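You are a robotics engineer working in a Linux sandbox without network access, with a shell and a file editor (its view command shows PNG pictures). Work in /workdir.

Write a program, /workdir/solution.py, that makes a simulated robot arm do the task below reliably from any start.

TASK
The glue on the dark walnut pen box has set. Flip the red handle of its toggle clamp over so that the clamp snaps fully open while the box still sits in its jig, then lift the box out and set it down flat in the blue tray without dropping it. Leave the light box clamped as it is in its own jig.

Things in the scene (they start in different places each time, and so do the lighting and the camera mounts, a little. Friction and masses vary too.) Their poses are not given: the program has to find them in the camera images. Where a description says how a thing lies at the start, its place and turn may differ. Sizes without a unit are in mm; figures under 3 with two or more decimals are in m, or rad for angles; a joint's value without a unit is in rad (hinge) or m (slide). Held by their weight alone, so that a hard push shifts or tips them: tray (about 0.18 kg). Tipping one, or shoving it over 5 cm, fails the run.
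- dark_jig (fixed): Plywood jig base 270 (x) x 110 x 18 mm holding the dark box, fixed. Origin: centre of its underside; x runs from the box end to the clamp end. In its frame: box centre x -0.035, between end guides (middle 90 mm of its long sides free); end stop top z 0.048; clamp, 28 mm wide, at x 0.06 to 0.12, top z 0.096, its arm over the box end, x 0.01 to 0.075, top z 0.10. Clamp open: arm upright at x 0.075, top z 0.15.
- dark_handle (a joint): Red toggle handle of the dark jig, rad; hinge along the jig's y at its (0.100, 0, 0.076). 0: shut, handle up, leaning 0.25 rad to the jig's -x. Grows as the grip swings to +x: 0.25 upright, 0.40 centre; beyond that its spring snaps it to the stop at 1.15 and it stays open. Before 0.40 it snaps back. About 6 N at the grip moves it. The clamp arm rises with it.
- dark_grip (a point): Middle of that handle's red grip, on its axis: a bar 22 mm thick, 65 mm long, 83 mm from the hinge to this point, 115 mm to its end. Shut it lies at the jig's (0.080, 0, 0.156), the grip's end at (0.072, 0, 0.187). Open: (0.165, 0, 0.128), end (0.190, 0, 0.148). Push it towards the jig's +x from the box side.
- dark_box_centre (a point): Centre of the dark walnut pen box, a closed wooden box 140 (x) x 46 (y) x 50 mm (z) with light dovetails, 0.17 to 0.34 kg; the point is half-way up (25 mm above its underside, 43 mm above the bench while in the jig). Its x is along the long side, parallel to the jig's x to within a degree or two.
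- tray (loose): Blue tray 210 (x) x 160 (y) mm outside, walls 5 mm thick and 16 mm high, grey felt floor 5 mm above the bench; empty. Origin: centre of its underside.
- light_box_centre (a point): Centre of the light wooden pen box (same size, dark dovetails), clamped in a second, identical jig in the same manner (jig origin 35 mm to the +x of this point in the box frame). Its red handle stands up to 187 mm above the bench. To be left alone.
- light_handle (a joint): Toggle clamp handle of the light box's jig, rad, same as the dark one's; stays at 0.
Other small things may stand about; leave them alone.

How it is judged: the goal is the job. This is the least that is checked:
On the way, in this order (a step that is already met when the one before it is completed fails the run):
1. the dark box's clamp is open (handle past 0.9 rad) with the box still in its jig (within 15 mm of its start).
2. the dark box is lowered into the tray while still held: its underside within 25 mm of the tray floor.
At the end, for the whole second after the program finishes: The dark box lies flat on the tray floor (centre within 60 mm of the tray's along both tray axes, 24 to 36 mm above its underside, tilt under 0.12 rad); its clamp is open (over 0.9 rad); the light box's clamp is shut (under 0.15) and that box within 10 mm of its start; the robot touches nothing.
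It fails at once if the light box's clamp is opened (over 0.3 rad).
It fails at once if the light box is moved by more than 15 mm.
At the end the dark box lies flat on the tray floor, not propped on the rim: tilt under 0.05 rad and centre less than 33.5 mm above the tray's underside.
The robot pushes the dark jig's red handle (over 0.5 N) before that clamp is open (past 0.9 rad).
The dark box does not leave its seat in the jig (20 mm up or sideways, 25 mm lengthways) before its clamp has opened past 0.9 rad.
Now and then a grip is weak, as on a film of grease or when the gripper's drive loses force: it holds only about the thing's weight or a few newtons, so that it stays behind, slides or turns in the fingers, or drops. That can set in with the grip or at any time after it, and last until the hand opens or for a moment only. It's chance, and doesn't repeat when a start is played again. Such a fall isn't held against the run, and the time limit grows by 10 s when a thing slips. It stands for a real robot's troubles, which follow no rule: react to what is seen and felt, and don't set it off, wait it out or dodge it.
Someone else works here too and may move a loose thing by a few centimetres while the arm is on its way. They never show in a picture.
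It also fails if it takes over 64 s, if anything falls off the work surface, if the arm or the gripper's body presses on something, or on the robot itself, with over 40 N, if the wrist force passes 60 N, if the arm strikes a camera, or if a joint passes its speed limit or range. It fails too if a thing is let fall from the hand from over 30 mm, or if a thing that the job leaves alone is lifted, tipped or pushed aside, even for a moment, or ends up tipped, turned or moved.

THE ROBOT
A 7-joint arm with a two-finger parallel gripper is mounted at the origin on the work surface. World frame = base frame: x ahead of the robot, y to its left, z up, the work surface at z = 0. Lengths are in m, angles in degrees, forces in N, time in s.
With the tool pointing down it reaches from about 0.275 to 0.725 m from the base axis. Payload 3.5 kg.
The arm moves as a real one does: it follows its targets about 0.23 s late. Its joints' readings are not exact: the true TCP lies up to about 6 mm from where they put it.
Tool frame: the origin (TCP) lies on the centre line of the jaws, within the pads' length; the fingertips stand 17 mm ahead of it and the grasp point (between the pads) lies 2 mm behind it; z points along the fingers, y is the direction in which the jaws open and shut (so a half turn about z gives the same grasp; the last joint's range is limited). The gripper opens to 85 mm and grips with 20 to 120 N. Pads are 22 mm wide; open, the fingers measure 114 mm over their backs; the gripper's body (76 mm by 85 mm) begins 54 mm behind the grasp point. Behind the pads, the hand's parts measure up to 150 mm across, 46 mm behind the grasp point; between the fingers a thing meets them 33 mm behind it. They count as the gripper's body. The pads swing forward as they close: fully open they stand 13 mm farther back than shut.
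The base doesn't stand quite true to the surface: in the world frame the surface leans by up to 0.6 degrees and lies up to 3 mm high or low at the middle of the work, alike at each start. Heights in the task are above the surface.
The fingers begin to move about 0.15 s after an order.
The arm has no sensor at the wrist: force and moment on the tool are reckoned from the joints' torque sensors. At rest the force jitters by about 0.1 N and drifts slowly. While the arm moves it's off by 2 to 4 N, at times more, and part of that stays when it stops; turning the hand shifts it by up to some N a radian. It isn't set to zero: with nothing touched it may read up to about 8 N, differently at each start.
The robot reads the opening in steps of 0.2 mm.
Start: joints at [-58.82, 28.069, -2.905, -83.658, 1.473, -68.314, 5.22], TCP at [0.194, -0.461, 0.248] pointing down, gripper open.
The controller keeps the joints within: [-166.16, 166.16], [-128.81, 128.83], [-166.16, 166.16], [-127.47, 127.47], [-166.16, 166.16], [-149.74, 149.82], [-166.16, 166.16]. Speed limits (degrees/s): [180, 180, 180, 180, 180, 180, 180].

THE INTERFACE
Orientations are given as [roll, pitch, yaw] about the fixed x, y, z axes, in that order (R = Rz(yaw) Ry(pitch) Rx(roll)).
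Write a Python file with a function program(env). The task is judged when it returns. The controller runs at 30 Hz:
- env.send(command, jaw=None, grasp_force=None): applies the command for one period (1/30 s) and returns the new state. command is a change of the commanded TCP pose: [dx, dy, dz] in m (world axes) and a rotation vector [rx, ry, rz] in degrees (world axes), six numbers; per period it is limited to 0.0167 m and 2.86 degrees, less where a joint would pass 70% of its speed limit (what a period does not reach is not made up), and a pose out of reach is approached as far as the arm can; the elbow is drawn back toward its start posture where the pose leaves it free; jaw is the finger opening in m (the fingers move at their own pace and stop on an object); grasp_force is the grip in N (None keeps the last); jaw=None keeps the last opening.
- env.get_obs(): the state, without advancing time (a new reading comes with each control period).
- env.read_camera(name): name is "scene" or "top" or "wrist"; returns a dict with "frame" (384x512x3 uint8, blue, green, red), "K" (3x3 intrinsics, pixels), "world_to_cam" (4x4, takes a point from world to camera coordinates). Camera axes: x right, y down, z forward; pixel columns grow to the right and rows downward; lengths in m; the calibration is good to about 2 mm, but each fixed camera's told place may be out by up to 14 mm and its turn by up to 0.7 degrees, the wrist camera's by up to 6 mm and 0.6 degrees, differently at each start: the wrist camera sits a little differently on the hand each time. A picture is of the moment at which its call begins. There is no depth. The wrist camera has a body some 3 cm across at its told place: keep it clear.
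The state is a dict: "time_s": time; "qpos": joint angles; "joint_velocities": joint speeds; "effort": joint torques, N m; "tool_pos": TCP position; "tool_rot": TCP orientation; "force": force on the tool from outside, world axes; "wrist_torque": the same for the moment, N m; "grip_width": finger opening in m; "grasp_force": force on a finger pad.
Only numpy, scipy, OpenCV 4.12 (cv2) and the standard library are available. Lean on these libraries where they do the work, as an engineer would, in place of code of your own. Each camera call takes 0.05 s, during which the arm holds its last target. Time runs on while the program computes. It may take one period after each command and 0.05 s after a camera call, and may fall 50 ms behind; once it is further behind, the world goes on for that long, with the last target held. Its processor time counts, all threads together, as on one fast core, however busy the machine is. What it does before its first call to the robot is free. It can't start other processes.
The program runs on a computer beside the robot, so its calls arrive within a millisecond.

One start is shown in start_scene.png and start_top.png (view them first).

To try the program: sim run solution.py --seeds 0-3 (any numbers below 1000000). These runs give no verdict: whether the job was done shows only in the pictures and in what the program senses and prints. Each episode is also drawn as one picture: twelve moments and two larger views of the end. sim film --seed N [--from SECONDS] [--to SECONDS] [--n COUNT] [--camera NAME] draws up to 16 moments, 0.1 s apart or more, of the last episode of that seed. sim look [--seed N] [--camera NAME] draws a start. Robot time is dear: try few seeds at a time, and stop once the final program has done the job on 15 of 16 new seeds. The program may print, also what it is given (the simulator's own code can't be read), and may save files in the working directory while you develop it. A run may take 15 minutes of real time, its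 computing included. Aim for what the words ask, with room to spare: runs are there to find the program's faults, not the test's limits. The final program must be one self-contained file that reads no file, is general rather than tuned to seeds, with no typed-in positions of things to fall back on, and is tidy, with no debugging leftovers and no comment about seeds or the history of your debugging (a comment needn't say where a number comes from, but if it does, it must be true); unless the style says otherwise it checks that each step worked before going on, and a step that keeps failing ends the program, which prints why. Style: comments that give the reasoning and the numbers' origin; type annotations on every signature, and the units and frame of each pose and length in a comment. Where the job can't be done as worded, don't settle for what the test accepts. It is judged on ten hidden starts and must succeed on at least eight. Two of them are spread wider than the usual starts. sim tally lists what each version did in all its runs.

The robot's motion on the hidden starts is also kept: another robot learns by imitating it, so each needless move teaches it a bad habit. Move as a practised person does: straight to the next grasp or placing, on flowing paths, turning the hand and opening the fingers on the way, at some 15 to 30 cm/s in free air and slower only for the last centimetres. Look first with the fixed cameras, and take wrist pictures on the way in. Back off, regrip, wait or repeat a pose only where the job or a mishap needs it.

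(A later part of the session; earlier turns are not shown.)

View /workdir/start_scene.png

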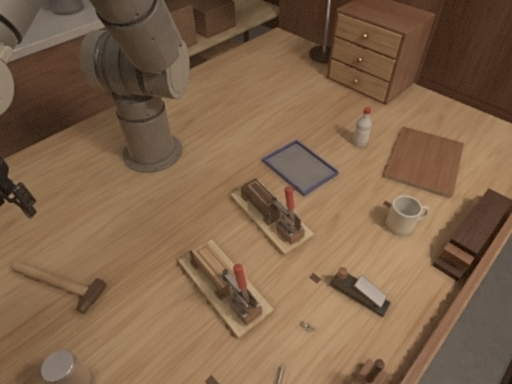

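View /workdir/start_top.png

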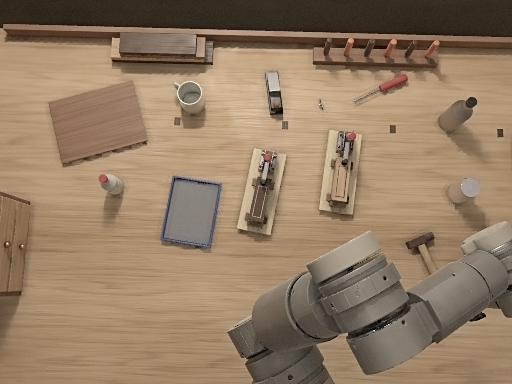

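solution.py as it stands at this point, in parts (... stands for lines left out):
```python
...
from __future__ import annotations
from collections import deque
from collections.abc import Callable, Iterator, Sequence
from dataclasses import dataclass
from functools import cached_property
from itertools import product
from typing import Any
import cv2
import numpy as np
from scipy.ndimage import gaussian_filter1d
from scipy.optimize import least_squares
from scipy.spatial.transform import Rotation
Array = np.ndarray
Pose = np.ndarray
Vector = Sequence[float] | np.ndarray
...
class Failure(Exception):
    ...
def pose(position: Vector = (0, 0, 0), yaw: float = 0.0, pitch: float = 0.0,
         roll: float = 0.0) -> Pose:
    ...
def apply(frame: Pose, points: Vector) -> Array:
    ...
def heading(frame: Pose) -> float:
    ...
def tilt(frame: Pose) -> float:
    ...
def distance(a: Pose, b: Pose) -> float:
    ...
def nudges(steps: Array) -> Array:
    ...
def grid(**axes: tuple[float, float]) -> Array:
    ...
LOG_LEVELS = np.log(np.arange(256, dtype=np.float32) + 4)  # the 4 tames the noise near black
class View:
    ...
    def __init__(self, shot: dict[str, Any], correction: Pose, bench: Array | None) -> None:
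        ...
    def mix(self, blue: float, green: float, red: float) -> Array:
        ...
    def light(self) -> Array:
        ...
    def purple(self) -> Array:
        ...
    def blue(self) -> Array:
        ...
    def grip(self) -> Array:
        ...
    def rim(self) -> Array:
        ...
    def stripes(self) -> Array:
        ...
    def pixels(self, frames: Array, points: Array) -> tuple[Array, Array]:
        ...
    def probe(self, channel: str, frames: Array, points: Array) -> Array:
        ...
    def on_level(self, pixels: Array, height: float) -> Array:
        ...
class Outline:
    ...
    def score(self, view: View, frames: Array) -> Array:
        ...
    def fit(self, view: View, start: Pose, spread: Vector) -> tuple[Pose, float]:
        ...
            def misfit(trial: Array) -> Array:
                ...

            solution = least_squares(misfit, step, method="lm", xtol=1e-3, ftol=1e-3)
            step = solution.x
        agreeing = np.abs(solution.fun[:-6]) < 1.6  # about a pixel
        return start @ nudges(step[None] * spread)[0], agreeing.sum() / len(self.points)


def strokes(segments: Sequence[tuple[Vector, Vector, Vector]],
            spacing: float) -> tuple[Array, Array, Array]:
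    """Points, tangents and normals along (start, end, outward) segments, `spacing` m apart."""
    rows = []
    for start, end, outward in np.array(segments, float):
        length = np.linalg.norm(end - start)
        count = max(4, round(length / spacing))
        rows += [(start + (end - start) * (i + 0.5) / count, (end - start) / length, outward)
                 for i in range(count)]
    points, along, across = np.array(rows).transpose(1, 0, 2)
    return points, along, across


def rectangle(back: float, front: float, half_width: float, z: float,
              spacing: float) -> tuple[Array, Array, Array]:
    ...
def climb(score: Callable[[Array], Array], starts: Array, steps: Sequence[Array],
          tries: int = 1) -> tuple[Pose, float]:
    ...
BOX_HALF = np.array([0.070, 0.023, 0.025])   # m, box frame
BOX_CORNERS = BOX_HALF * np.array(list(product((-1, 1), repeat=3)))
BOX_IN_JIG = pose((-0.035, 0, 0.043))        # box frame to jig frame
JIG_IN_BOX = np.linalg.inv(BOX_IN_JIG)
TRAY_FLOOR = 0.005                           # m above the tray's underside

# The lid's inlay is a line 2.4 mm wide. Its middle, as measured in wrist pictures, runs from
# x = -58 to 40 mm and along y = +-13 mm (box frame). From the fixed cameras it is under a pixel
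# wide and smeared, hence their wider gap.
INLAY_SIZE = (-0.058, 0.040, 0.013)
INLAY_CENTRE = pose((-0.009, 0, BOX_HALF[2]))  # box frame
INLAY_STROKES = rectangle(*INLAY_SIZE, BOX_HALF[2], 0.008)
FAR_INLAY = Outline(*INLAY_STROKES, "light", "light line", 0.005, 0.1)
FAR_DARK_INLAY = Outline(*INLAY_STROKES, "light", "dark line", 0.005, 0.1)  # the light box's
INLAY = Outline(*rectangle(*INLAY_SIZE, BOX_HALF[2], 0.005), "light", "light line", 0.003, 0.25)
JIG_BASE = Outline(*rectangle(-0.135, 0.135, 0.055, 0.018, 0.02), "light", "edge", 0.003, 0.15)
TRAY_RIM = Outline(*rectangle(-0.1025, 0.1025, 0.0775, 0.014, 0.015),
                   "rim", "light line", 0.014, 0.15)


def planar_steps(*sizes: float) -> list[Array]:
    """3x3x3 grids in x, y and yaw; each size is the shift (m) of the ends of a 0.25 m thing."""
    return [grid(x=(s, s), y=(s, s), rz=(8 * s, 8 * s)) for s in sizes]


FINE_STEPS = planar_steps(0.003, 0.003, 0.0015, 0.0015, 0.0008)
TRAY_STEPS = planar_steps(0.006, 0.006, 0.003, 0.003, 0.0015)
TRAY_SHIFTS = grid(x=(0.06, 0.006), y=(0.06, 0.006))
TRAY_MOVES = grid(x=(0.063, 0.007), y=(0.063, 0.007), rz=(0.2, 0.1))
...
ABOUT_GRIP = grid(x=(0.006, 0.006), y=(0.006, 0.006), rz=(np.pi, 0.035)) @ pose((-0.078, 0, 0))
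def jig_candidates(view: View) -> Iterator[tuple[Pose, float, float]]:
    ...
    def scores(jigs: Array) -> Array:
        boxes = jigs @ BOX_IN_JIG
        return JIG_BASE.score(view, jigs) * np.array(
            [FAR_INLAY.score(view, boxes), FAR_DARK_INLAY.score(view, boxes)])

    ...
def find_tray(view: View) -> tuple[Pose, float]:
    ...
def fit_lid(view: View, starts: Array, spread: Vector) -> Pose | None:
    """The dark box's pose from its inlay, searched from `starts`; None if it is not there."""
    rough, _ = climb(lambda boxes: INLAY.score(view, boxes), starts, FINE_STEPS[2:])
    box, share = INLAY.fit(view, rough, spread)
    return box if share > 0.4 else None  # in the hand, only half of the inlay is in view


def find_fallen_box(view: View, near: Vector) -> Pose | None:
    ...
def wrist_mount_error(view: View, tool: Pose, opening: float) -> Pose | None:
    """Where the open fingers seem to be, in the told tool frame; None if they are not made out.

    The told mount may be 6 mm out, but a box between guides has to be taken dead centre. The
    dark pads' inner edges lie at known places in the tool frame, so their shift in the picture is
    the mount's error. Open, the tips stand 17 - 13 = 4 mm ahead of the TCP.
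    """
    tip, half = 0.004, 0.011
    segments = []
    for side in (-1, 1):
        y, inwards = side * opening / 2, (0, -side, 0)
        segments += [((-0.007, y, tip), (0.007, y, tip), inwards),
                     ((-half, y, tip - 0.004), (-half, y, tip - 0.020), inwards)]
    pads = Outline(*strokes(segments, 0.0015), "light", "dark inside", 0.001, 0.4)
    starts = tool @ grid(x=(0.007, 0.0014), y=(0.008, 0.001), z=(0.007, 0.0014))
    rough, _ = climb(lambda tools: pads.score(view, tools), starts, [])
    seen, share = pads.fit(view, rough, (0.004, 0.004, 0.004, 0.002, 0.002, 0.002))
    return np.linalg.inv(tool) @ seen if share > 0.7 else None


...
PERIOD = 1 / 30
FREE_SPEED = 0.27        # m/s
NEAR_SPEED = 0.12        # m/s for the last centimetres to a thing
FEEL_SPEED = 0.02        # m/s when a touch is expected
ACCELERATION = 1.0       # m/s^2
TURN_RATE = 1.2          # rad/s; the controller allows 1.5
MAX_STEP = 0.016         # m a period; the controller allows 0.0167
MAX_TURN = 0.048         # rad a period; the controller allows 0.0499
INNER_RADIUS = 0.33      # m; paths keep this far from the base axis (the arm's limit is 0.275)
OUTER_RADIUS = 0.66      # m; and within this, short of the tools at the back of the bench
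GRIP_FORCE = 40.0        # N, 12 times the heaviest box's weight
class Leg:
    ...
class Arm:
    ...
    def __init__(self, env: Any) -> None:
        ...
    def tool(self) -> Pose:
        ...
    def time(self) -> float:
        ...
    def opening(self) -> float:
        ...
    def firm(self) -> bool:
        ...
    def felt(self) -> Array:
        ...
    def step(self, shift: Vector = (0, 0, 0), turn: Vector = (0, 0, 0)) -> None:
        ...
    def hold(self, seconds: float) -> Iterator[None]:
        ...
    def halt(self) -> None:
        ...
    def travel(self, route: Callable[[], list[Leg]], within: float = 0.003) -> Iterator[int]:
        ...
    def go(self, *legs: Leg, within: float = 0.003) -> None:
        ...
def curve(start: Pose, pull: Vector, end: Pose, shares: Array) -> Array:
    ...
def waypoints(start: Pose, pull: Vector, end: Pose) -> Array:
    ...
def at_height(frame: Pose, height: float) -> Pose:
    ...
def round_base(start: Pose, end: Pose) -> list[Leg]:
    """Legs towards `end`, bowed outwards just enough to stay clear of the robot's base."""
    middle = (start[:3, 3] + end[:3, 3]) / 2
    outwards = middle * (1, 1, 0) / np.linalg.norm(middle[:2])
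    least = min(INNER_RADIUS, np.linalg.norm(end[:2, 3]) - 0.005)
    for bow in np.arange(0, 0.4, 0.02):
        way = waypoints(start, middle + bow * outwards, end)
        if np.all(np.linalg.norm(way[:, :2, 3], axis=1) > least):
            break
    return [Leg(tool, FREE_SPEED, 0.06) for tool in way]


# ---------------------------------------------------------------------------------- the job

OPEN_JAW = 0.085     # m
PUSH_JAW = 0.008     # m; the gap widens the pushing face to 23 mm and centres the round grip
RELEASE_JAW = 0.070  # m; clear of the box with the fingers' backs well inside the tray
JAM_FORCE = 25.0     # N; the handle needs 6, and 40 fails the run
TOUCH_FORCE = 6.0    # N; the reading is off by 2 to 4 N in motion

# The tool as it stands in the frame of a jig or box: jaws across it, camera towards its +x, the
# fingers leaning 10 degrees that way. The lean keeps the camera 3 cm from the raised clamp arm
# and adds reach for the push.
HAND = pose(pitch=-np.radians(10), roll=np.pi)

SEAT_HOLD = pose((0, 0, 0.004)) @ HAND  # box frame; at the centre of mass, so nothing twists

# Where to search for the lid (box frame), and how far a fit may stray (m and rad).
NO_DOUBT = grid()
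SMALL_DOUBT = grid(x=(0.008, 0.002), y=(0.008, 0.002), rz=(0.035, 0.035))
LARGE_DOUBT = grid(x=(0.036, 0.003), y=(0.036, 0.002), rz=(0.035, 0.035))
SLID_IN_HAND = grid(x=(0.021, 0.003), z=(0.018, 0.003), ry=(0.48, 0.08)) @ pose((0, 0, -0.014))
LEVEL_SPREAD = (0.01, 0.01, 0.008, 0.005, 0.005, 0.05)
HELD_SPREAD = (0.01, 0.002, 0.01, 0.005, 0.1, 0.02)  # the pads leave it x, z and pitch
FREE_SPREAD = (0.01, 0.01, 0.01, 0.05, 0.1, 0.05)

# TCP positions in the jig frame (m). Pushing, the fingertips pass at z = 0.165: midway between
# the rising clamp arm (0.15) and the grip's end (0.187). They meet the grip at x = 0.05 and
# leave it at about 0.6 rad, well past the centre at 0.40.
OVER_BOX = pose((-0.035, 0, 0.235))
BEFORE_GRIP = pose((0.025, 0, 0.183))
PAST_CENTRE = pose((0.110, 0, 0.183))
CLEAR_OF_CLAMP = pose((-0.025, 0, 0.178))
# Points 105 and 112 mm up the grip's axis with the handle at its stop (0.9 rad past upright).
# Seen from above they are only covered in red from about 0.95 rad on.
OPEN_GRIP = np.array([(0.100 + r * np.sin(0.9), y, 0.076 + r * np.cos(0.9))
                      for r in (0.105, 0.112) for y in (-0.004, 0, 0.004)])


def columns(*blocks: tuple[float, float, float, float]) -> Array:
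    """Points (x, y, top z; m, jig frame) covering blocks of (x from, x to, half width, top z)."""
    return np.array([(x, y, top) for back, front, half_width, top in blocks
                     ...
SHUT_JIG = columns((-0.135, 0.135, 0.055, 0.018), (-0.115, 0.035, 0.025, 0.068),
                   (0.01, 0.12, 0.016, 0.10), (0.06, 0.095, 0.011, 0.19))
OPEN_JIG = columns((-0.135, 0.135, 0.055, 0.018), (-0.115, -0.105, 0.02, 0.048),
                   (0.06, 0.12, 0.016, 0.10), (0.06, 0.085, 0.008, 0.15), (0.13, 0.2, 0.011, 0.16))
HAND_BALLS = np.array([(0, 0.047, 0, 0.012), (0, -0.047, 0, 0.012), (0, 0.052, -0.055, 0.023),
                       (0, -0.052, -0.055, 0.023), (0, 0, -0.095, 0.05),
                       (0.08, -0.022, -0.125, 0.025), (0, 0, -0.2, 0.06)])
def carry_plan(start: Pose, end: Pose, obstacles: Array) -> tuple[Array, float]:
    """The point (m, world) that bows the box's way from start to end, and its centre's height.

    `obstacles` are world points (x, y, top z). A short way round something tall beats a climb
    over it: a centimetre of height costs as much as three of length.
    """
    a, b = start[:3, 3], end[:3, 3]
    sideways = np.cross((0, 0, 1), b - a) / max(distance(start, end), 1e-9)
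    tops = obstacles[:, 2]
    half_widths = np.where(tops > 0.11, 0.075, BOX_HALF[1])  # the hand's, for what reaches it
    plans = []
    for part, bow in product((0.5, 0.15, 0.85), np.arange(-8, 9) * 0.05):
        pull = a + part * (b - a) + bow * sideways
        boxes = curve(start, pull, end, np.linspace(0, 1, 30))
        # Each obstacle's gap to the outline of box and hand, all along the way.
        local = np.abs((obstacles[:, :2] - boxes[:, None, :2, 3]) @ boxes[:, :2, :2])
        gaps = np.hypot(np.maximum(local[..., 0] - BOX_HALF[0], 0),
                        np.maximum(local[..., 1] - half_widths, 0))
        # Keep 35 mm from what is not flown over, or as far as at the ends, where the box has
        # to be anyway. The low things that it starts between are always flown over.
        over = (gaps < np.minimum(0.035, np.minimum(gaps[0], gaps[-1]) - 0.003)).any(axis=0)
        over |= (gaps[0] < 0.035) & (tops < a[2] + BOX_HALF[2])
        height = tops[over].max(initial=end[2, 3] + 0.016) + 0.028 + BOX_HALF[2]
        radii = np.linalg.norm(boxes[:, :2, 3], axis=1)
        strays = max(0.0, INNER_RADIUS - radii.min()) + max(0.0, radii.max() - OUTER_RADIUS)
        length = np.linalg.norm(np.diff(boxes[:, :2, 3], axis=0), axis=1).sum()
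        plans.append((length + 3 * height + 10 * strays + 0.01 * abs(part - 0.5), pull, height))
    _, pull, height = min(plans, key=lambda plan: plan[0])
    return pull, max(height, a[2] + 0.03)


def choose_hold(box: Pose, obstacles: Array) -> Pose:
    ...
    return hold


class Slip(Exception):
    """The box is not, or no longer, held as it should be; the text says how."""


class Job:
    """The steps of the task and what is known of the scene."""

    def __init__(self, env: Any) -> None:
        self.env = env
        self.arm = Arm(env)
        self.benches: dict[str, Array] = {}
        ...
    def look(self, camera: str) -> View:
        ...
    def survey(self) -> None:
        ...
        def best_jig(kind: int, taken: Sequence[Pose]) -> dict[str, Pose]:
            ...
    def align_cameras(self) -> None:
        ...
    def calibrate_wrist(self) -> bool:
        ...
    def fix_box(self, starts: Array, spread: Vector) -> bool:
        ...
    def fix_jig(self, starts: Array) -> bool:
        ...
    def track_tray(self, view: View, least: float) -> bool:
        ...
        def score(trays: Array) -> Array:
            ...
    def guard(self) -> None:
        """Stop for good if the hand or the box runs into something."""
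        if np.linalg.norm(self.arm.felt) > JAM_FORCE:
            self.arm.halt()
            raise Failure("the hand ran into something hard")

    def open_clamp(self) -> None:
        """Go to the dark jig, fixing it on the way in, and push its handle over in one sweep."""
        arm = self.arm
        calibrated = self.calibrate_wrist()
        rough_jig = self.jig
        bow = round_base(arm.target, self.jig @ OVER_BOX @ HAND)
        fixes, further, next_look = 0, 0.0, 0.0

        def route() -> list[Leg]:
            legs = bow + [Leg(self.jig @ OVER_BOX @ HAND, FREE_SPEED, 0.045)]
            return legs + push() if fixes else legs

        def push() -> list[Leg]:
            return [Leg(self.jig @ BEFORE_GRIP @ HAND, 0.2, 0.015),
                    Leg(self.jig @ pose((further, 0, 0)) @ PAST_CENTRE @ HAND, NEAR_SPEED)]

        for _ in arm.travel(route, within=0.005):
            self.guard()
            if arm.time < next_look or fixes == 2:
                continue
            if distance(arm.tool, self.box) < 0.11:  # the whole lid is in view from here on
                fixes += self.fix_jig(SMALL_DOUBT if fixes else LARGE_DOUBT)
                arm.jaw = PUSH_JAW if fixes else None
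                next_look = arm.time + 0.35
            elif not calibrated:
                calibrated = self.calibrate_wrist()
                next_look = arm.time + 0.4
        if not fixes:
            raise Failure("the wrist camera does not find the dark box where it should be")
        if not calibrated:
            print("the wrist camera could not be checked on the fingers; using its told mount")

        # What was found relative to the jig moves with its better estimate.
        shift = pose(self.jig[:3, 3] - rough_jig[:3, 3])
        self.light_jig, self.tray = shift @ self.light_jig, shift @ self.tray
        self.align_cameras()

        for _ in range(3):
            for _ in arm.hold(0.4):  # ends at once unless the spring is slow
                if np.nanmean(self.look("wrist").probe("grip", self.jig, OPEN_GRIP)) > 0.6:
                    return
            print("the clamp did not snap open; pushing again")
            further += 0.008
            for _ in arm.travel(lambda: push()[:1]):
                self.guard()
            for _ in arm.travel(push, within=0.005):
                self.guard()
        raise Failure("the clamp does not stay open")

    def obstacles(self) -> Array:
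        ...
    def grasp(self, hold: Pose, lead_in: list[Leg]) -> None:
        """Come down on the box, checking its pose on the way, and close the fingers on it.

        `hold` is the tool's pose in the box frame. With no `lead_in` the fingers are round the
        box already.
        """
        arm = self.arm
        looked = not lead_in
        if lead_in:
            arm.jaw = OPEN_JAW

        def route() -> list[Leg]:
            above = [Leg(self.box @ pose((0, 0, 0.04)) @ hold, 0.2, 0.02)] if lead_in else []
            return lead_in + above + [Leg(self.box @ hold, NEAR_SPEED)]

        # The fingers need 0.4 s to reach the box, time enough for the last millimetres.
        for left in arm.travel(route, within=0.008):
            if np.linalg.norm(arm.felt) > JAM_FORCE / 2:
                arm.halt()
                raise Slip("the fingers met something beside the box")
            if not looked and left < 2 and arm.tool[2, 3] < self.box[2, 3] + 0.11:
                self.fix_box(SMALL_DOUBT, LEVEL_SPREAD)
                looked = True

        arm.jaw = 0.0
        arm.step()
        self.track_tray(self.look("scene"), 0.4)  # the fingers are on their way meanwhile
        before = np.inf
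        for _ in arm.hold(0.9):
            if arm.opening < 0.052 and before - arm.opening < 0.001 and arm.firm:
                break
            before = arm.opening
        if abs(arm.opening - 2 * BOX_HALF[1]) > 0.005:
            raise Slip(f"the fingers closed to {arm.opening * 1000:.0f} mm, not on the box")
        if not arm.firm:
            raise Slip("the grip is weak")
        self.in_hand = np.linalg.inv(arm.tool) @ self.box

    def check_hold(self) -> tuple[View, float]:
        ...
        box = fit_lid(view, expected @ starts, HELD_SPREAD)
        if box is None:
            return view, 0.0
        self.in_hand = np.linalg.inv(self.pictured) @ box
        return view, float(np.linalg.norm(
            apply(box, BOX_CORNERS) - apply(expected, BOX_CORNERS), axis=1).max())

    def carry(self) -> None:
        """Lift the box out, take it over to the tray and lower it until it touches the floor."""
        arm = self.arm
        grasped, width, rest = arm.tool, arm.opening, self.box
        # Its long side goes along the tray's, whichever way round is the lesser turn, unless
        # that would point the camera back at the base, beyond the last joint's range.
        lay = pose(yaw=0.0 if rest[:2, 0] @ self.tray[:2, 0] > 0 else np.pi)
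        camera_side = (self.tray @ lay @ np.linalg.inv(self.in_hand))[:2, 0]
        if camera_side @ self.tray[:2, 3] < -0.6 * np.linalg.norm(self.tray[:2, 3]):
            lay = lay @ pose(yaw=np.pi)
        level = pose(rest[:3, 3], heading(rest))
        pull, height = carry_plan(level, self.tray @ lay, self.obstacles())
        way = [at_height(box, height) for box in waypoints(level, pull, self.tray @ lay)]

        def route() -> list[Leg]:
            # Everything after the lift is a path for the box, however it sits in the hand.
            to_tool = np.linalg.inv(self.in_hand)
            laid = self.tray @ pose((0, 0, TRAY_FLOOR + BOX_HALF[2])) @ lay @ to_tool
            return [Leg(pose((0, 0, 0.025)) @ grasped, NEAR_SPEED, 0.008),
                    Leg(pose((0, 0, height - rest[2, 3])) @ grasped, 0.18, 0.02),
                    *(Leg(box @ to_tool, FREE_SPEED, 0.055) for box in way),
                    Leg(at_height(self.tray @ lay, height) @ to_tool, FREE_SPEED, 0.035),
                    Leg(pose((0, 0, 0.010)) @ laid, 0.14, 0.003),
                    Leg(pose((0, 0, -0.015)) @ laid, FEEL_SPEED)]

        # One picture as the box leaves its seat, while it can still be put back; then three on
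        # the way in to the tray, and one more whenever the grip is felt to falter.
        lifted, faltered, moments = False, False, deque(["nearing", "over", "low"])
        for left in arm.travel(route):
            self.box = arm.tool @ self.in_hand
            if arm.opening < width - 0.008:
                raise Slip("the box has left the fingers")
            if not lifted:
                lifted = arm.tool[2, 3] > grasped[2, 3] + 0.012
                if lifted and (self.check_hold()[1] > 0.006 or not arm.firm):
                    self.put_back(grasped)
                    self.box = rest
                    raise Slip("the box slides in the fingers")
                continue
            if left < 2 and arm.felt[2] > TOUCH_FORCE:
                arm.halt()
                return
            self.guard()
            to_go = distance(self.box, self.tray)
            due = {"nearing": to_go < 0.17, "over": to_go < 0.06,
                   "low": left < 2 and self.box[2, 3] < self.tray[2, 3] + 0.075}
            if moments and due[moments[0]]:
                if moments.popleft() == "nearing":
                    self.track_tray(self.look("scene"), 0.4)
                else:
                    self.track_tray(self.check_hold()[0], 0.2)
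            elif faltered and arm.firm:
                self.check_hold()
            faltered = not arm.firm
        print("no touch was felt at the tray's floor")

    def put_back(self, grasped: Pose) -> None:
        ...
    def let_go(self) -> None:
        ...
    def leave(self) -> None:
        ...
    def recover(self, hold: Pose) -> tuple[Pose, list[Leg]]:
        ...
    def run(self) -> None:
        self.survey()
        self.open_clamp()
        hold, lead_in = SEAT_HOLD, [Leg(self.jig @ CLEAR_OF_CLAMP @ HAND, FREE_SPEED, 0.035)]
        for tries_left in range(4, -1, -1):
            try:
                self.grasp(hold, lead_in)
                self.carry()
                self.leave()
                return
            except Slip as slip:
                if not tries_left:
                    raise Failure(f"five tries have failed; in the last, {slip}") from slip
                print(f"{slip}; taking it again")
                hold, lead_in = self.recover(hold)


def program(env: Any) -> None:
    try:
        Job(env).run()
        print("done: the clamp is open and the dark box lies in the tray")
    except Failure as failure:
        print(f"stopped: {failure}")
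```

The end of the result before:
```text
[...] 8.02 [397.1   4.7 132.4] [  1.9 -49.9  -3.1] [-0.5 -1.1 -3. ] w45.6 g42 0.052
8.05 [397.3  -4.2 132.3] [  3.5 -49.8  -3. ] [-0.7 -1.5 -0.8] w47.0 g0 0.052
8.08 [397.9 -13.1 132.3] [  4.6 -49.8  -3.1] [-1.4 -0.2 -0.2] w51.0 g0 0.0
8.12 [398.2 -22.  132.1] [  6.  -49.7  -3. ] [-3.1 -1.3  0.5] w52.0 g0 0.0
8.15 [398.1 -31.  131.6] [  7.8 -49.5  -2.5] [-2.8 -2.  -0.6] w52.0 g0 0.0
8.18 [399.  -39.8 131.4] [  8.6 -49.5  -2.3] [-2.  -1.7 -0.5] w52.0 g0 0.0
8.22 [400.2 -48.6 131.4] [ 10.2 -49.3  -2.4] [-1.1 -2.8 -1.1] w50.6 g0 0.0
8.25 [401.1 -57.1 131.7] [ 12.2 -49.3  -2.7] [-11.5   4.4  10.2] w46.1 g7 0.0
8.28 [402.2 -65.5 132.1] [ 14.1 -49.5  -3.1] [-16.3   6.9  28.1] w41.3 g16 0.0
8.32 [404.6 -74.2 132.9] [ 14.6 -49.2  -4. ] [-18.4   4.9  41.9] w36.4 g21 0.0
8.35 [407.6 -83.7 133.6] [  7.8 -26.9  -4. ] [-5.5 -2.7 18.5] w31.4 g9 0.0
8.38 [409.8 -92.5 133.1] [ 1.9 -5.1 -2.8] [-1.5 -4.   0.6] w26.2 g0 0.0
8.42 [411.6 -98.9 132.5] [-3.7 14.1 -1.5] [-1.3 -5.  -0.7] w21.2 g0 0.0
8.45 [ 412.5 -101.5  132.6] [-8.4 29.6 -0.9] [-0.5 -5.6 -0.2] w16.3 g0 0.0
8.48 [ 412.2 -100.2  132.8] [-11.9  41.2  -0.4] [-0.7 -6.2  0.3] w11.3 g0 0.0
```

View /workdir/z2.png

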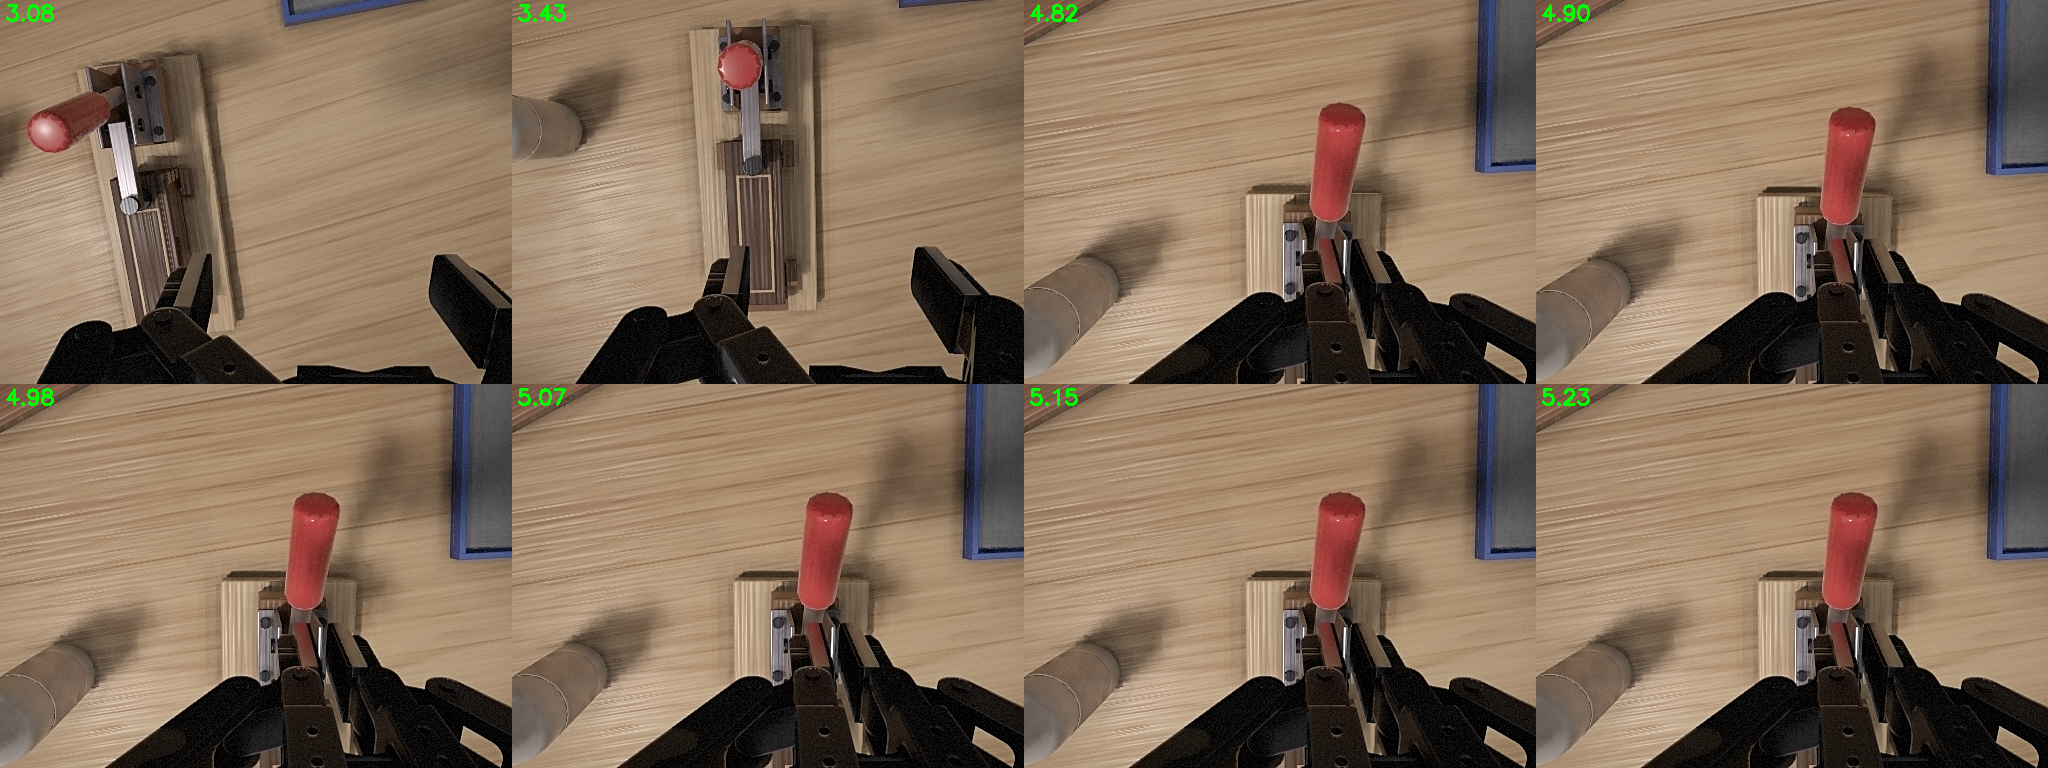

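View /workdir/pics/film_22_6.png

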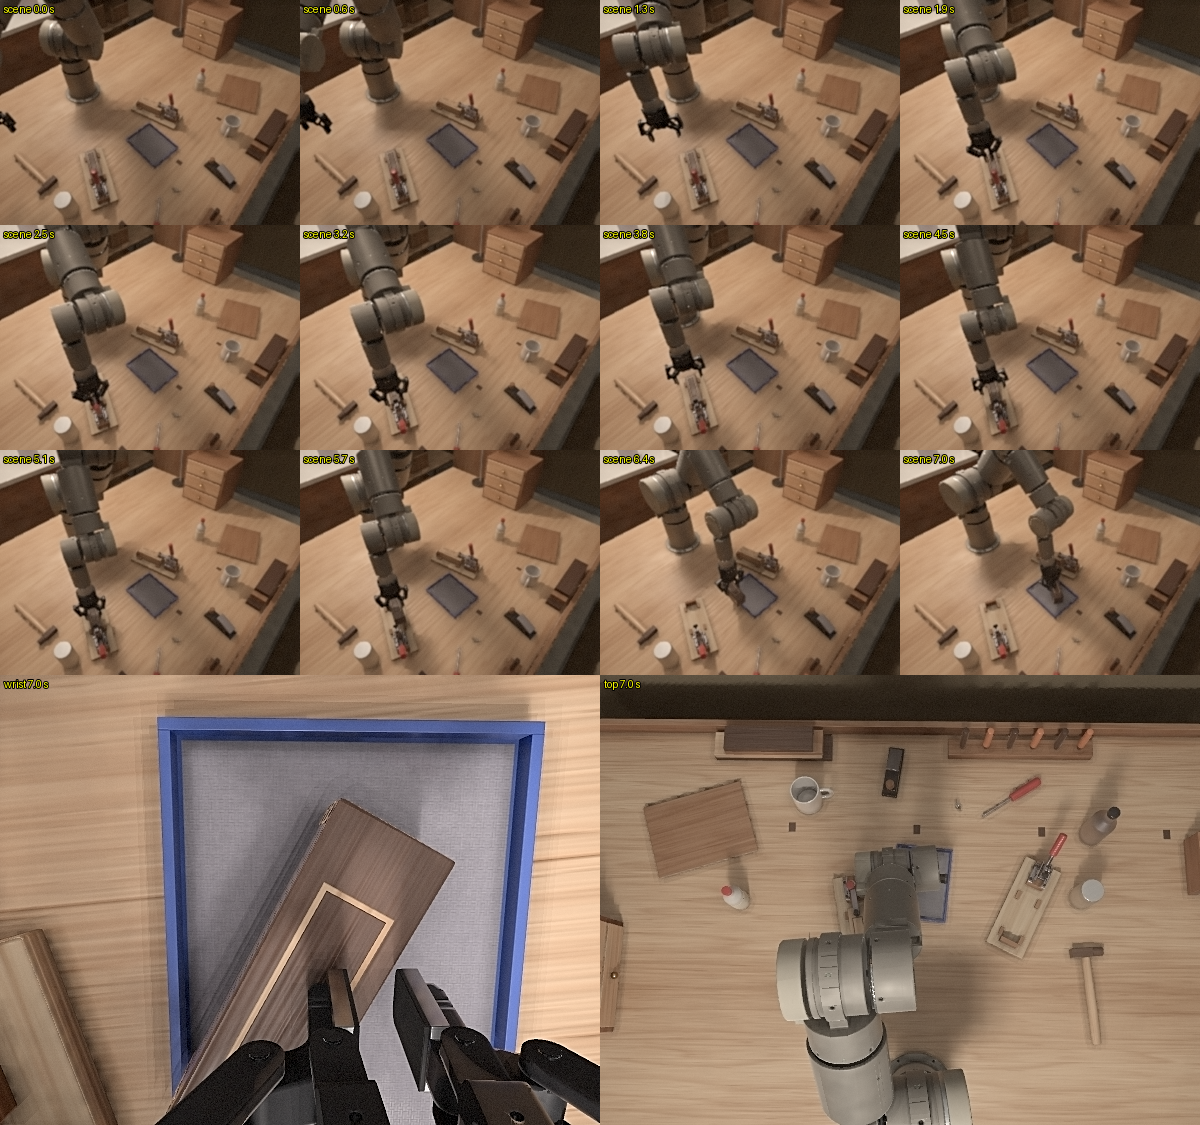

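```bash
cd /workdir; cat > t10.py <<'E'
from solution import *
import pickle,glob
np.set_printoptions(precision=2,suppress=True,linewidth=170)
ims=[]
for f in ['data/r_370_364.pkl','data/r_467_-90.pkl','data/r_503_-304.pkl']:
  d=pickle.load(open(f,'rb')); W=[s for s in d['shots'] if s[0]=='wrist']
  o=d['log'][0][1]; r=np.radians(o['tool_rot']); M=W[0][2]['world_to_cam']@pose(o['tool_pos'],r[2],r[1],r[0])
  b0=View(W[0][2],np.eye(4),None).bench; row=[]
  for k in (1,2,3):
    n,t,sh,st=W[k]; T=np.linalg.inv(sh['world_to_cam'])@M
    v=View(sh,T@st['mount']@np.linalg.inv(T),b0); im=cv2.resize(sh['frame'][:,:400],None,fx=1.5,fy=1.5)
    nx=W[k+1][3]
    P=(nx['box'],INLAY.points) if k<3 else (st['jig'],OPEN_GRIP)
    for u,w in zip(*[a[0] for a in v.pixels(*P)]): cv2.circle(im,(int(u*1.5),int(w*1.5)),1,(0,255,0),-1)
    row.append(im)
  print(st['mount'][:3,3]*1e3,v.probe('grip',st['jig'],OPEN_GRIP)); ims.append(np.hstack(row))
cv2.imwrite('z.png',np.vstack(ims))
E
python3 t10.py
```

View /workdir/z.png

```text
[4.1  2.27 2.19] [[0. 0. 0. 0. 0. 0.]]
[ 0.73  1.03 -2.85] [[1. 1. 1. 1. 1. 1.]]
[ 0.2   2.77 -4.51] [[1. 1. 1. 1. 1. 1.]]
```

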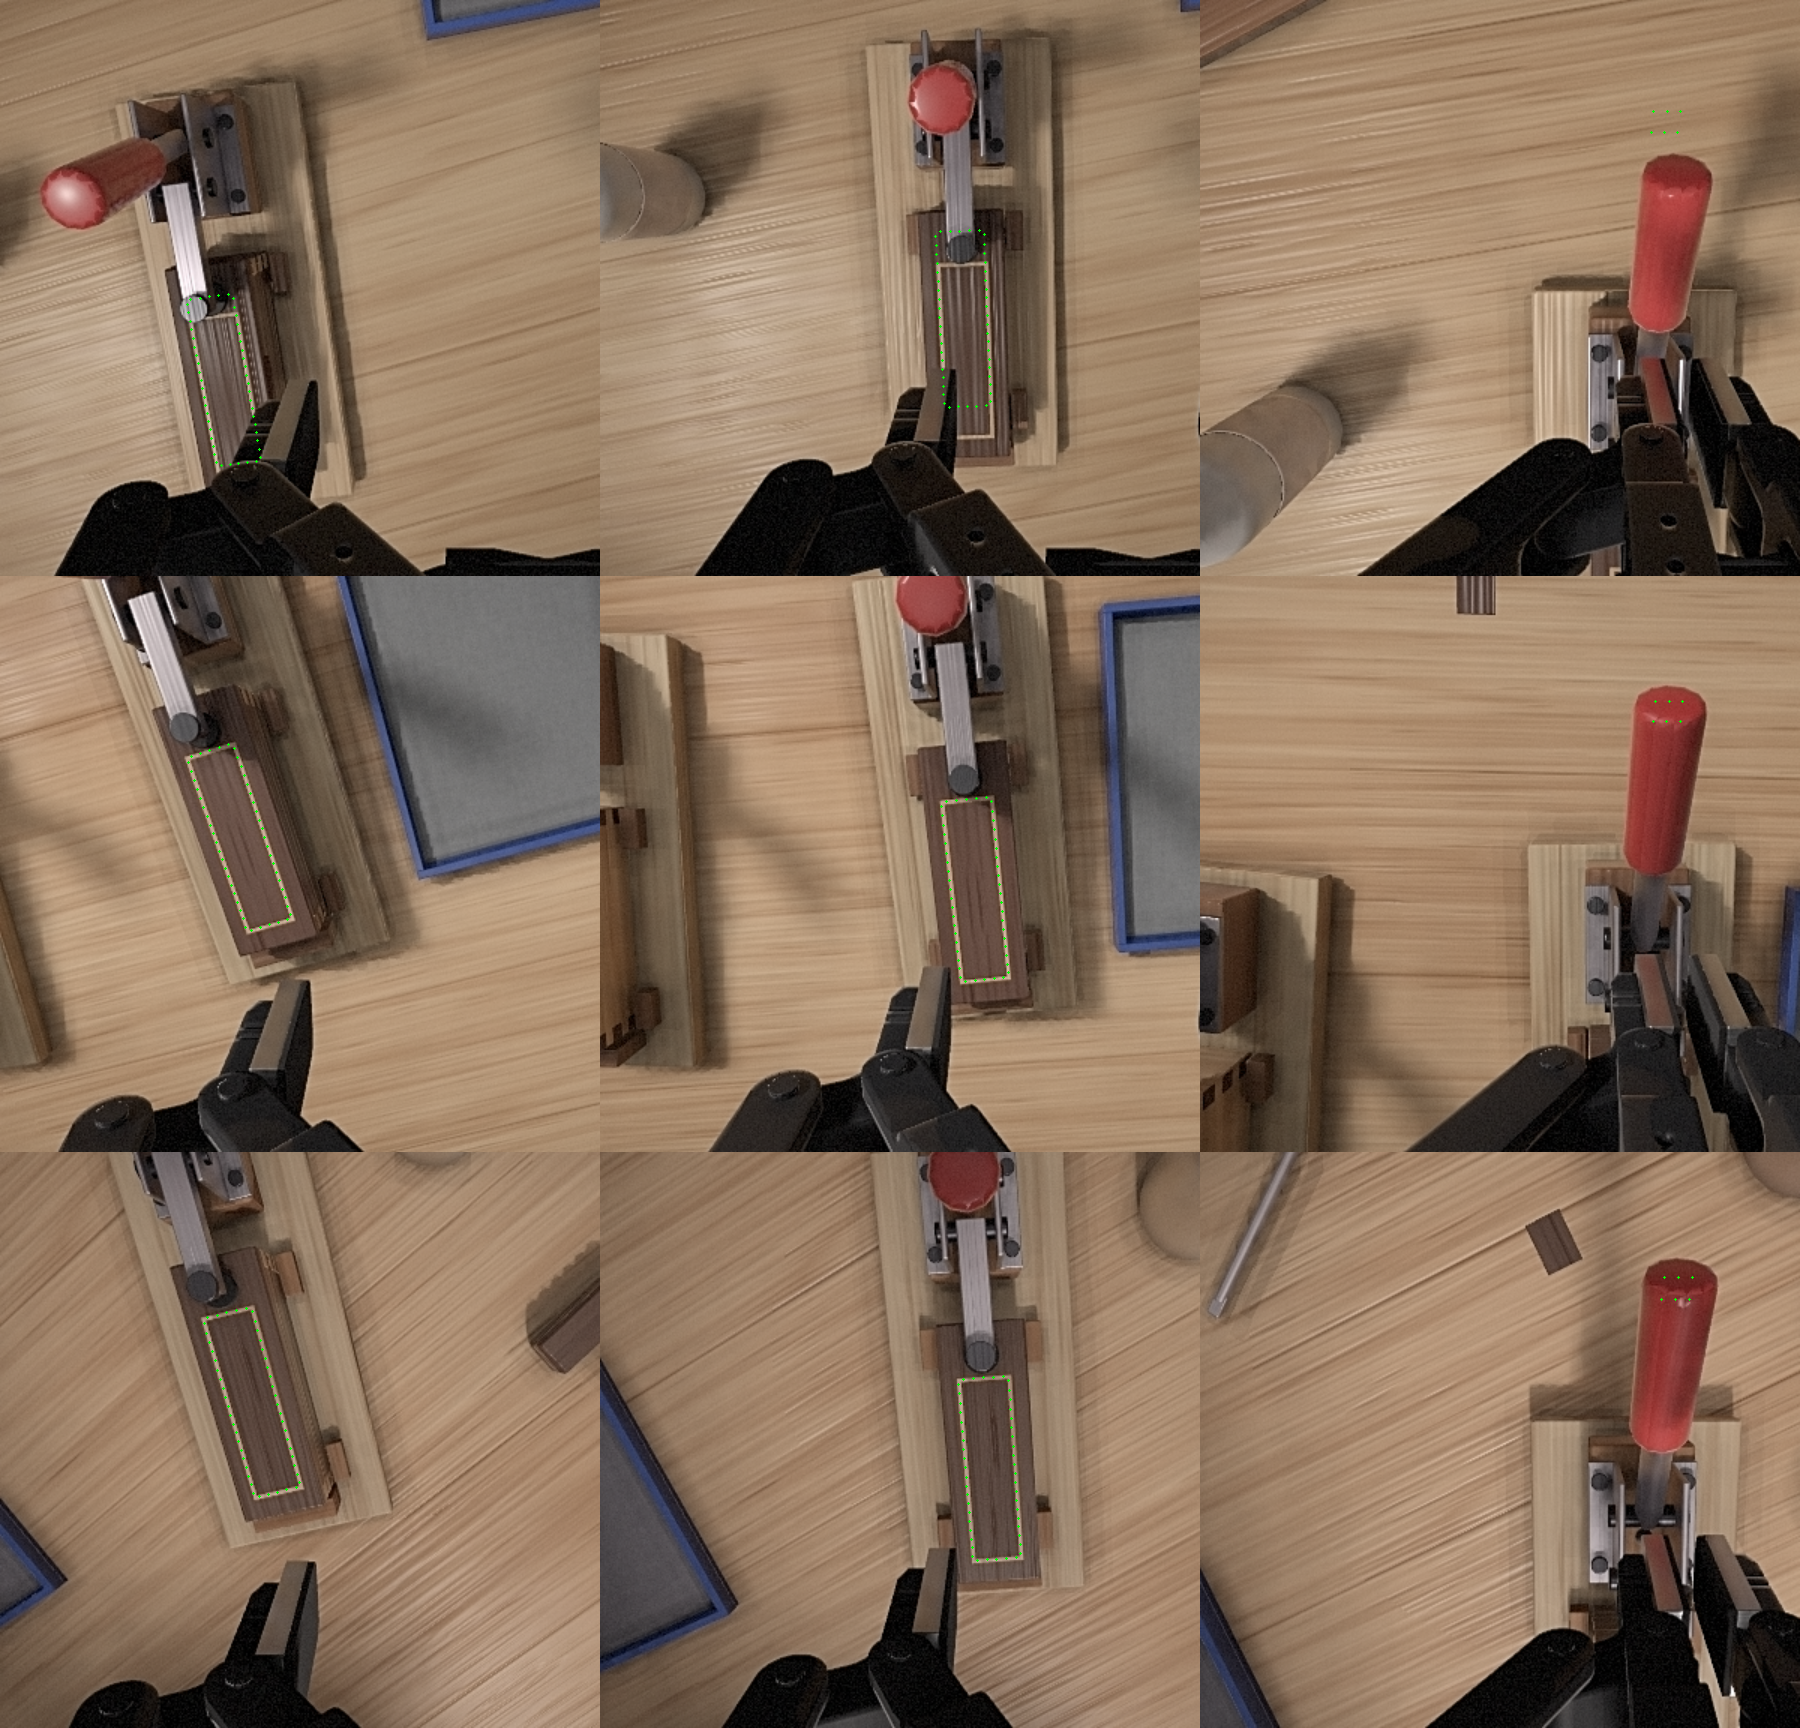

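```bash
cd /workdir; python3 - <<'E'
s=open('solution.py').read()
def rep(a,b,n=1):
    global s
    assert a in s,a
    s=s.replace(a,b) if n==0 else s.replace(a,b,n)
def cut(a,b,new):
    global s
    i=s.index(a); j=s.index(b,i) if b else len(s); s=s[:i]+new+s[j:]
cut("def strokes(","def climb",'''def strokes(segments: Sequence[tuple[Vector, Vector, Vector, int]]) -> tuple[Array, Array, Array]:
    """Points, tangents and normals along segments of (start, end, outward, number of points)."""
    rows = []
    for start, end, outward, count in segments:
        way = np.subtract(end, start)
        rows += [(start + way * (i + 0.5) / count, way / np.linalg.norm(way), outward)
                 for i in range(count)]
    points, along, across = np.array(rows).transpose(1, 0, 2)
    return points, along, across


def rectangle(back: float, front: float, half_width: float, z: float, on_side: int,
              on_end: int) -> tuple[Array, Array, Array]:
    """Strokes round a level rectangle (m, the thing's frame), so many points a side and an end."""
    sides = [((back, s * half_width, z), (front, s * half_width, z), (0, s, 0), on_side)
             for s in (-1, 1)]
    ends = [((x, -half_width, z), (x, half_width, z), (s, 0, 0), on_end)
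            for x, s in ((back, -1), (front, 1))]
    return strokes(sides + ends)


''')
cut("INLAY_SIZE = ","def planar_steps",'''INLAY_PLACE = (-0.058, 0.040, 0.013, BOX_HALF[2])
INLAY_CENTRE = pose((-0.009, 0, BOX_HALF[2]))  # box frame
FAR_INLAY = Outline(*rectangle(*INLAY_PLACE, 12, 4), "light", "light line", 0.005, 0.1)
LIGHT_BOX_INLAY = Outline(*rectangle(*INLAY_PLACE, 12, 4), "light", "dark line", 0.005, 0.1)
# Only the short ends fix the box lengthways, so they get more than their share of the points.
INLAY = Outline(*rectangle(*INLAY_PLACE, 18, 10), "light", "light line", 0.003, 0.25)
INLAY_ENDS = Outline(*rectangle(*INLAY_PLACE, 0, 10), "light", "light line", 0.003, 0.25)
JIG_BASE = Outline(*rectangle(-0.135, 0.135, 0.055, 0.018, 14, 6), "light", "edge", 0.003, 0.15)
TRAY_RIM = Outline(*rectangle(-0.1025, 0.1025, 0.0775, 0.014, 14, 10),
                   "rim", "light line", 0.014, 0.15)


''')
rep("FAR_DARK_INLAY","LIGHT_BOX_INLAY",0)
rep("tip), inwards),","tip), inwards, 9),"); rep("0.020), inwards)]","0.020), inwards, 11)]"); rep("strokes(segments, 0.0015)","strokes(segments)")
rep('''    return box if share > 0.4 else None  # in the hand, only half of the inlay is in view''','''    # In the hand only the front half of the inlay is in view, with one of its two ends.
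    return box if share > 0.4 and INLAY_ENDS.score(view, box)[0] > 0.3 else None''')
rep("SMALL_DOUBT = grid(x=(0.008, 0.002)","SMALL_DOUBT = grid(x=(0.02, 0.002)")
rep("LARGE_DOUBT = grid(x=(0.036, 0.003)","LARGE_DOUBT = grid(x=(0.036, 0.002)")
rep("OVER_BOX = pose((-0.035, 0, 0.235))","OVER_BOX = pose((-0.045, 0, 0.235))")
rep("Points 105 and 112 mm","Points 98 and 106 mm"); rep("(0.105, 0.112)","(0.098, 0.106)")
rep('''                next_look = arm.time + 0.35
''','''                next_look = arm.time + (0.35 if fixes else 0.15)
''')
rep('''        # Keep 35 mm from what is not flown over, or as far as at the ends, where the box has
        # to be anyway. The low things that it starts between are always flown over.
        over = (gaps < np.minimum(0.035, np.minimum(gaps[0], gaps[-1]) - 0.003)).any(axis=0)
        over |= (gaps[0] < 0.035) & (tops < a[2] + BOX_HALF[2])
        height = tops[over].max(initial=end[2, 3] + 0.016) + 0.028 + BOX_HALF[2]
''','''        # Keep 35 mm from what is not flown over, or as far as at the ends, where the box has
        # to be anyway. Fly 42 mm above the rest and the tray's rim: the fingers reach 36 mm down
        # the box, and must not be caught by it if it falls. What it starts between is left by 25.
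        over = (gaps < np.minimum(0.035, np.minimum(gaps[0], gaps[-1]) - 0.003)).any(axis=0)
        beside = (gaps[0] < 0.035) & (tops < a[2] + BOX_HALF[2])
        height = BOX_HALF[2] + max(tops[over & ~beside].max(initial=end[2, 3] + 0.016) + 0.042,
                                   tops[beside].max(initial=0.0) + 0.025)
''')
rep('''class Job:''','''class Knock(Exception):
    """The carried box or the hand has met something."""


class Job:''')
rep('''    def carry(self) -> None:
        """Lift the box out, take it over to the tray and lower it until it touches the floor."""''','''    def carry(self, resting: bool) -> None:
        """Lift the box, take it over to the tray and lower it until it touches the floor.

        `resting` says that it starts on a support, on which it can be put back.
        """''')
rep("grasped, width, rest = arm.tool, arm.opening, self.box","grasped, rest = arm.tool, self.box")
rep('lifted, faltered, moments = False, False,','lifted, faltered, moments = not resting, False,')
rep('''            if arm.opening < width - 0.008:
''','''            if arm.opening < 2 * BOX_HALF[1] - 0.003:
                arm.jaw = OPEN_JAW
                arm.halt()  # at once, or the hand would come down on the fallen box
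''')
rep('''                return
            self.guard()
''','''                return
            if np.linalg.norm(arm.felt) > JAM_FORCE / 2:
                arm.halt()
                self.check_hold()
                self.box = arm.tool @ self.in_hand
                raise Knock("the carry met something")
''')
cut("        for tries_left in range","def program",'''        in_fingers = False
        for _ in range(5):
            try:
                if not in_fingers:
                    self.grasp(hold, lead_in)
                self.carry(resting=not in_fingers)
                self.leave()
                return
            except Knock as knock:
                print(f"{knock}; going on from higher up")
                in_fingers = True
            except Slip as slip:
                print(f"{slip}; taking it again")
                in_fingers = False
                hold, lead_in = self.recover(hold)
        raise Failure("five tries have not brought the box into the tray")


''')
rep('''        """Stop for good if the hand or the box runs into something."""''','''        """Stop for good if the empty hand runs into something."""''')
open('solution.py','w').write(s)
E
cat > fault.py <<'E'

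_op=Arm.opening.fget; _firm=Arm.firm.fget
def FAULT(s,c,jaw,gf):
    m=s.mem; t=s.o['time_s']
    if jaw==0.0 and 't0' not in m:
        m['t0']=t
        Arm.firm=property(lambda a: _firm(a) or (MODE=='stay' and not m.get('over')))
        Arm.opening=property(lambda a: _op(a) if m.get('over') or 'gone' not in m else 0.0456-0.15*max(0,a.time-m['gone']))
    if 't0' in m and not m.get('over'):
        if jaw!=0.0: m['over']=True
        elif MODE=='stay': jaw=0.0485 if s.o['tool_pos'][2]<0.09 else 0.0
        elif MODE=='drop' and DELAY<t-m['t0']:
            jaw=0.049
            if s.o['grip_width']>0.0465 and 'gone' not in m: m['gone']=t+0.08; print('  injected drop at',t)
    return c,jaw,gf
E
cat > mk.sh <<'E'
cat solution.py rec.py fault.py > dev_f.py; echo "MODE='$1'; DELAY=$2" >> dev_f.py; sim run dev_f.py --seeds $3
E
sh mk.sh stay 0 5; sh mk.sh drop 1.9 6-7
```

```text
seed 5: stopped at 7.72 s: the force at the wrist passed 60 N (7.72 s, 0.09 s of it while the program computed)
  peaks (forces smoothed over 0.04 s; joint_speed as a share of its limit): {'wrist_N': 70.94, 'joint_speed': 0.22}
  printed:
      box t=3.17 True [ 1.3 21.3 -3.3] -0.3
      box t=3.52 True [-0.6 -2.4  4.9] 0.0
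      box t=5.96 True [-0.1 -0.6 -0.1] -0.1
      tray t=6.67 True [0. 0. 0.] -0.0 sc 0.84
      hold t=7.46 slid 13.4 [-1.1 -0.5 17.9] tilt 0.3 gf 0
    data/r_352_366.pkl yaw -10 jigz 1.6 tray [0.574 0.137]
      final [ 280.7 -204.8   56. ] yaw 175.9 tilt 0.2
seed 5 drawn, picture: /workdir/pics/film_23_5.png
1 run
seed 6: ran (14.1 s)
  peaks (forces smoothed over 0.04 s; joint_speed as a share of its limit): {'wrist_N': 22.11, 'joint_speed': 0.44}
  printed:
      box t=1.18 True [ 1.2 -1.8  3.1] -0.4
      box t=1.53 True [-0.2  0.4 -0.8] -0.1
      box t=3.87 True [-0.2 -0.3 -0.1] -0.0
      tray t=4.58 True [0. 1. 0.] 0.7 sc 0.85
      hold t=5.40 slid 2.2 [ 1.5 -0.1  3.9] tilt 0.4 gf 42
      tray t=6.22 True [-0. -1.  0.] -0.7 sc 0.85
      hold t=6.63 slid 1.5 [1.4 0.2 4.8] tilt 0.7 gf 0
      tray t=6.63 True [0. 0. 0.] 0.0 sc 0.56
      injected drop at 6.6333
    the box has left the fingers; taking it again
      tray t=7.85 True [0. 3. 0.] -0.7 sc 0.75
      box t=8.92 True [-0.4  0.3 -0.2] 0.0
      tray t=9.60 True [-0. -1.  0.] 0.7 sc 0.70
      hold t=10.45 slid 2.4 [-2.3 -0.1 12.6] tilt 1.1 gf 42
      tray t=10.53 True [0. 0. 0.] -0.0 sc 0.71
      hold t=10.62 slid 2.1 [-1.9 -0.1 12.9] tilt 0.6 gf 42
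      tray t=10.62 True [0. 0. 0.] -0.0 sc 0.50
      hold t=10.93 slid 0.6 [-1.7 -0.  13.1] tilt 0.8 gf 42
      tray t=10.93 True [-1.  2.  0.] -2.8 sc 0.64
      let go t=11.65 z above expected 2.2
      tray t=12.75 True [5. 1. 0.] 0.7 sc 0.91
    done: the clamp is open and the dark box lies in the tray
    data/r_503_-304.pkl yaw -26 jigz 2.4 tray [ 0.573 -0.012]
      final [ 4.2  2.5 32.3] yaw -179.9 tilt 1.1
seed 7: ran (26.46 s, 0.16 s of it while the program computed)
  peaks (forces smoothed over 0.04 s; joint_speed as a share of its limit): {'wrist_N': 15.96, 'joint_speed': 0.68}
  printed:
      box t=2.62 True [ 8.6 -2.2  3.1] 0.6
      box t=2.97 True [-0.3 -0.1 -0.6] -0.1
      box t=5.27 True [ 0.6 -0.3 -0. ] -0.1
      tray t=5.98 True [0. 0. 0.] -0.7 sc 0.98
      hold t=6.80 slid 1.7 [0.9 0.2 5.5] tilt 0.5 gf 42
      injected drop at 8.05
    the box has left the fingers; taking it again
      tray t=9.18 True [0. 0. 0.] 0.0 sc 0.98
      box t=10.08 True [ 1.3 -0.7  0.4] 0.0
      tray t=11.30 True [0. 0. 0.] 0.0 sc 0.98
    the fingers closed to 0 mm, not on the box; taking it again
      tray t=13.18 True [0. 0. 0.] 0.0 sc 0.98
      box t=14.11 True [ 0.3 -0.3  0.5] -0.2
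      tray t=15.46 True [0. 0. 0.] 0.7 sc 0.98
    the fingers closed to 0 mm, not on the box; taking it again
      tray t=18.07 True [0. 0. 0.] -0.7 sc 0.98
      box t=18.98 True [ 0.5 -0.2  0.9] -0.2
      tray t=20.32 True [0. 0. 0.] 0.0 sc 0.99
      hold t=21.14 slid 2.1 [-6.8  0.2 37.8] tilt 20.9 gf 41
      tray t=22.29 True [0. 0. 0.] 0.7 sc 0.98
      hold t=22.71 slid 0.9 [-6.7  0.2 38.2] tilt 0.5 gf 41
      tray t=22.71 True [ 1. -0.  0.] -0.7 sc 0.57
      hold t=23.16 slid 1.3 [-7.2  0.3 38.2] tilt 0.8 gf 41
      tray t=23.16 True [-8.  2.  0.] 1.4 sc 0.72
      let go t=23.98 z above expected -0.5
      tray t=25.11 True [ 3. -0.  0.] -1.4 sc 0.93
    done: the clamp is open and the dark box lies in the tray
    data/r_476_193.pkl yaw -23 jigz 2.5 tray [ 0.542 -0.3  ]
      final [ 5.3  0.9 29.5] yaw -178.9 tilt 0.1
seed 6 drawn, picture: /workdir/pics/film_25_6.png
seed 7 drawn, picture: /workdir/pics/film_25_7.png
2 run
```

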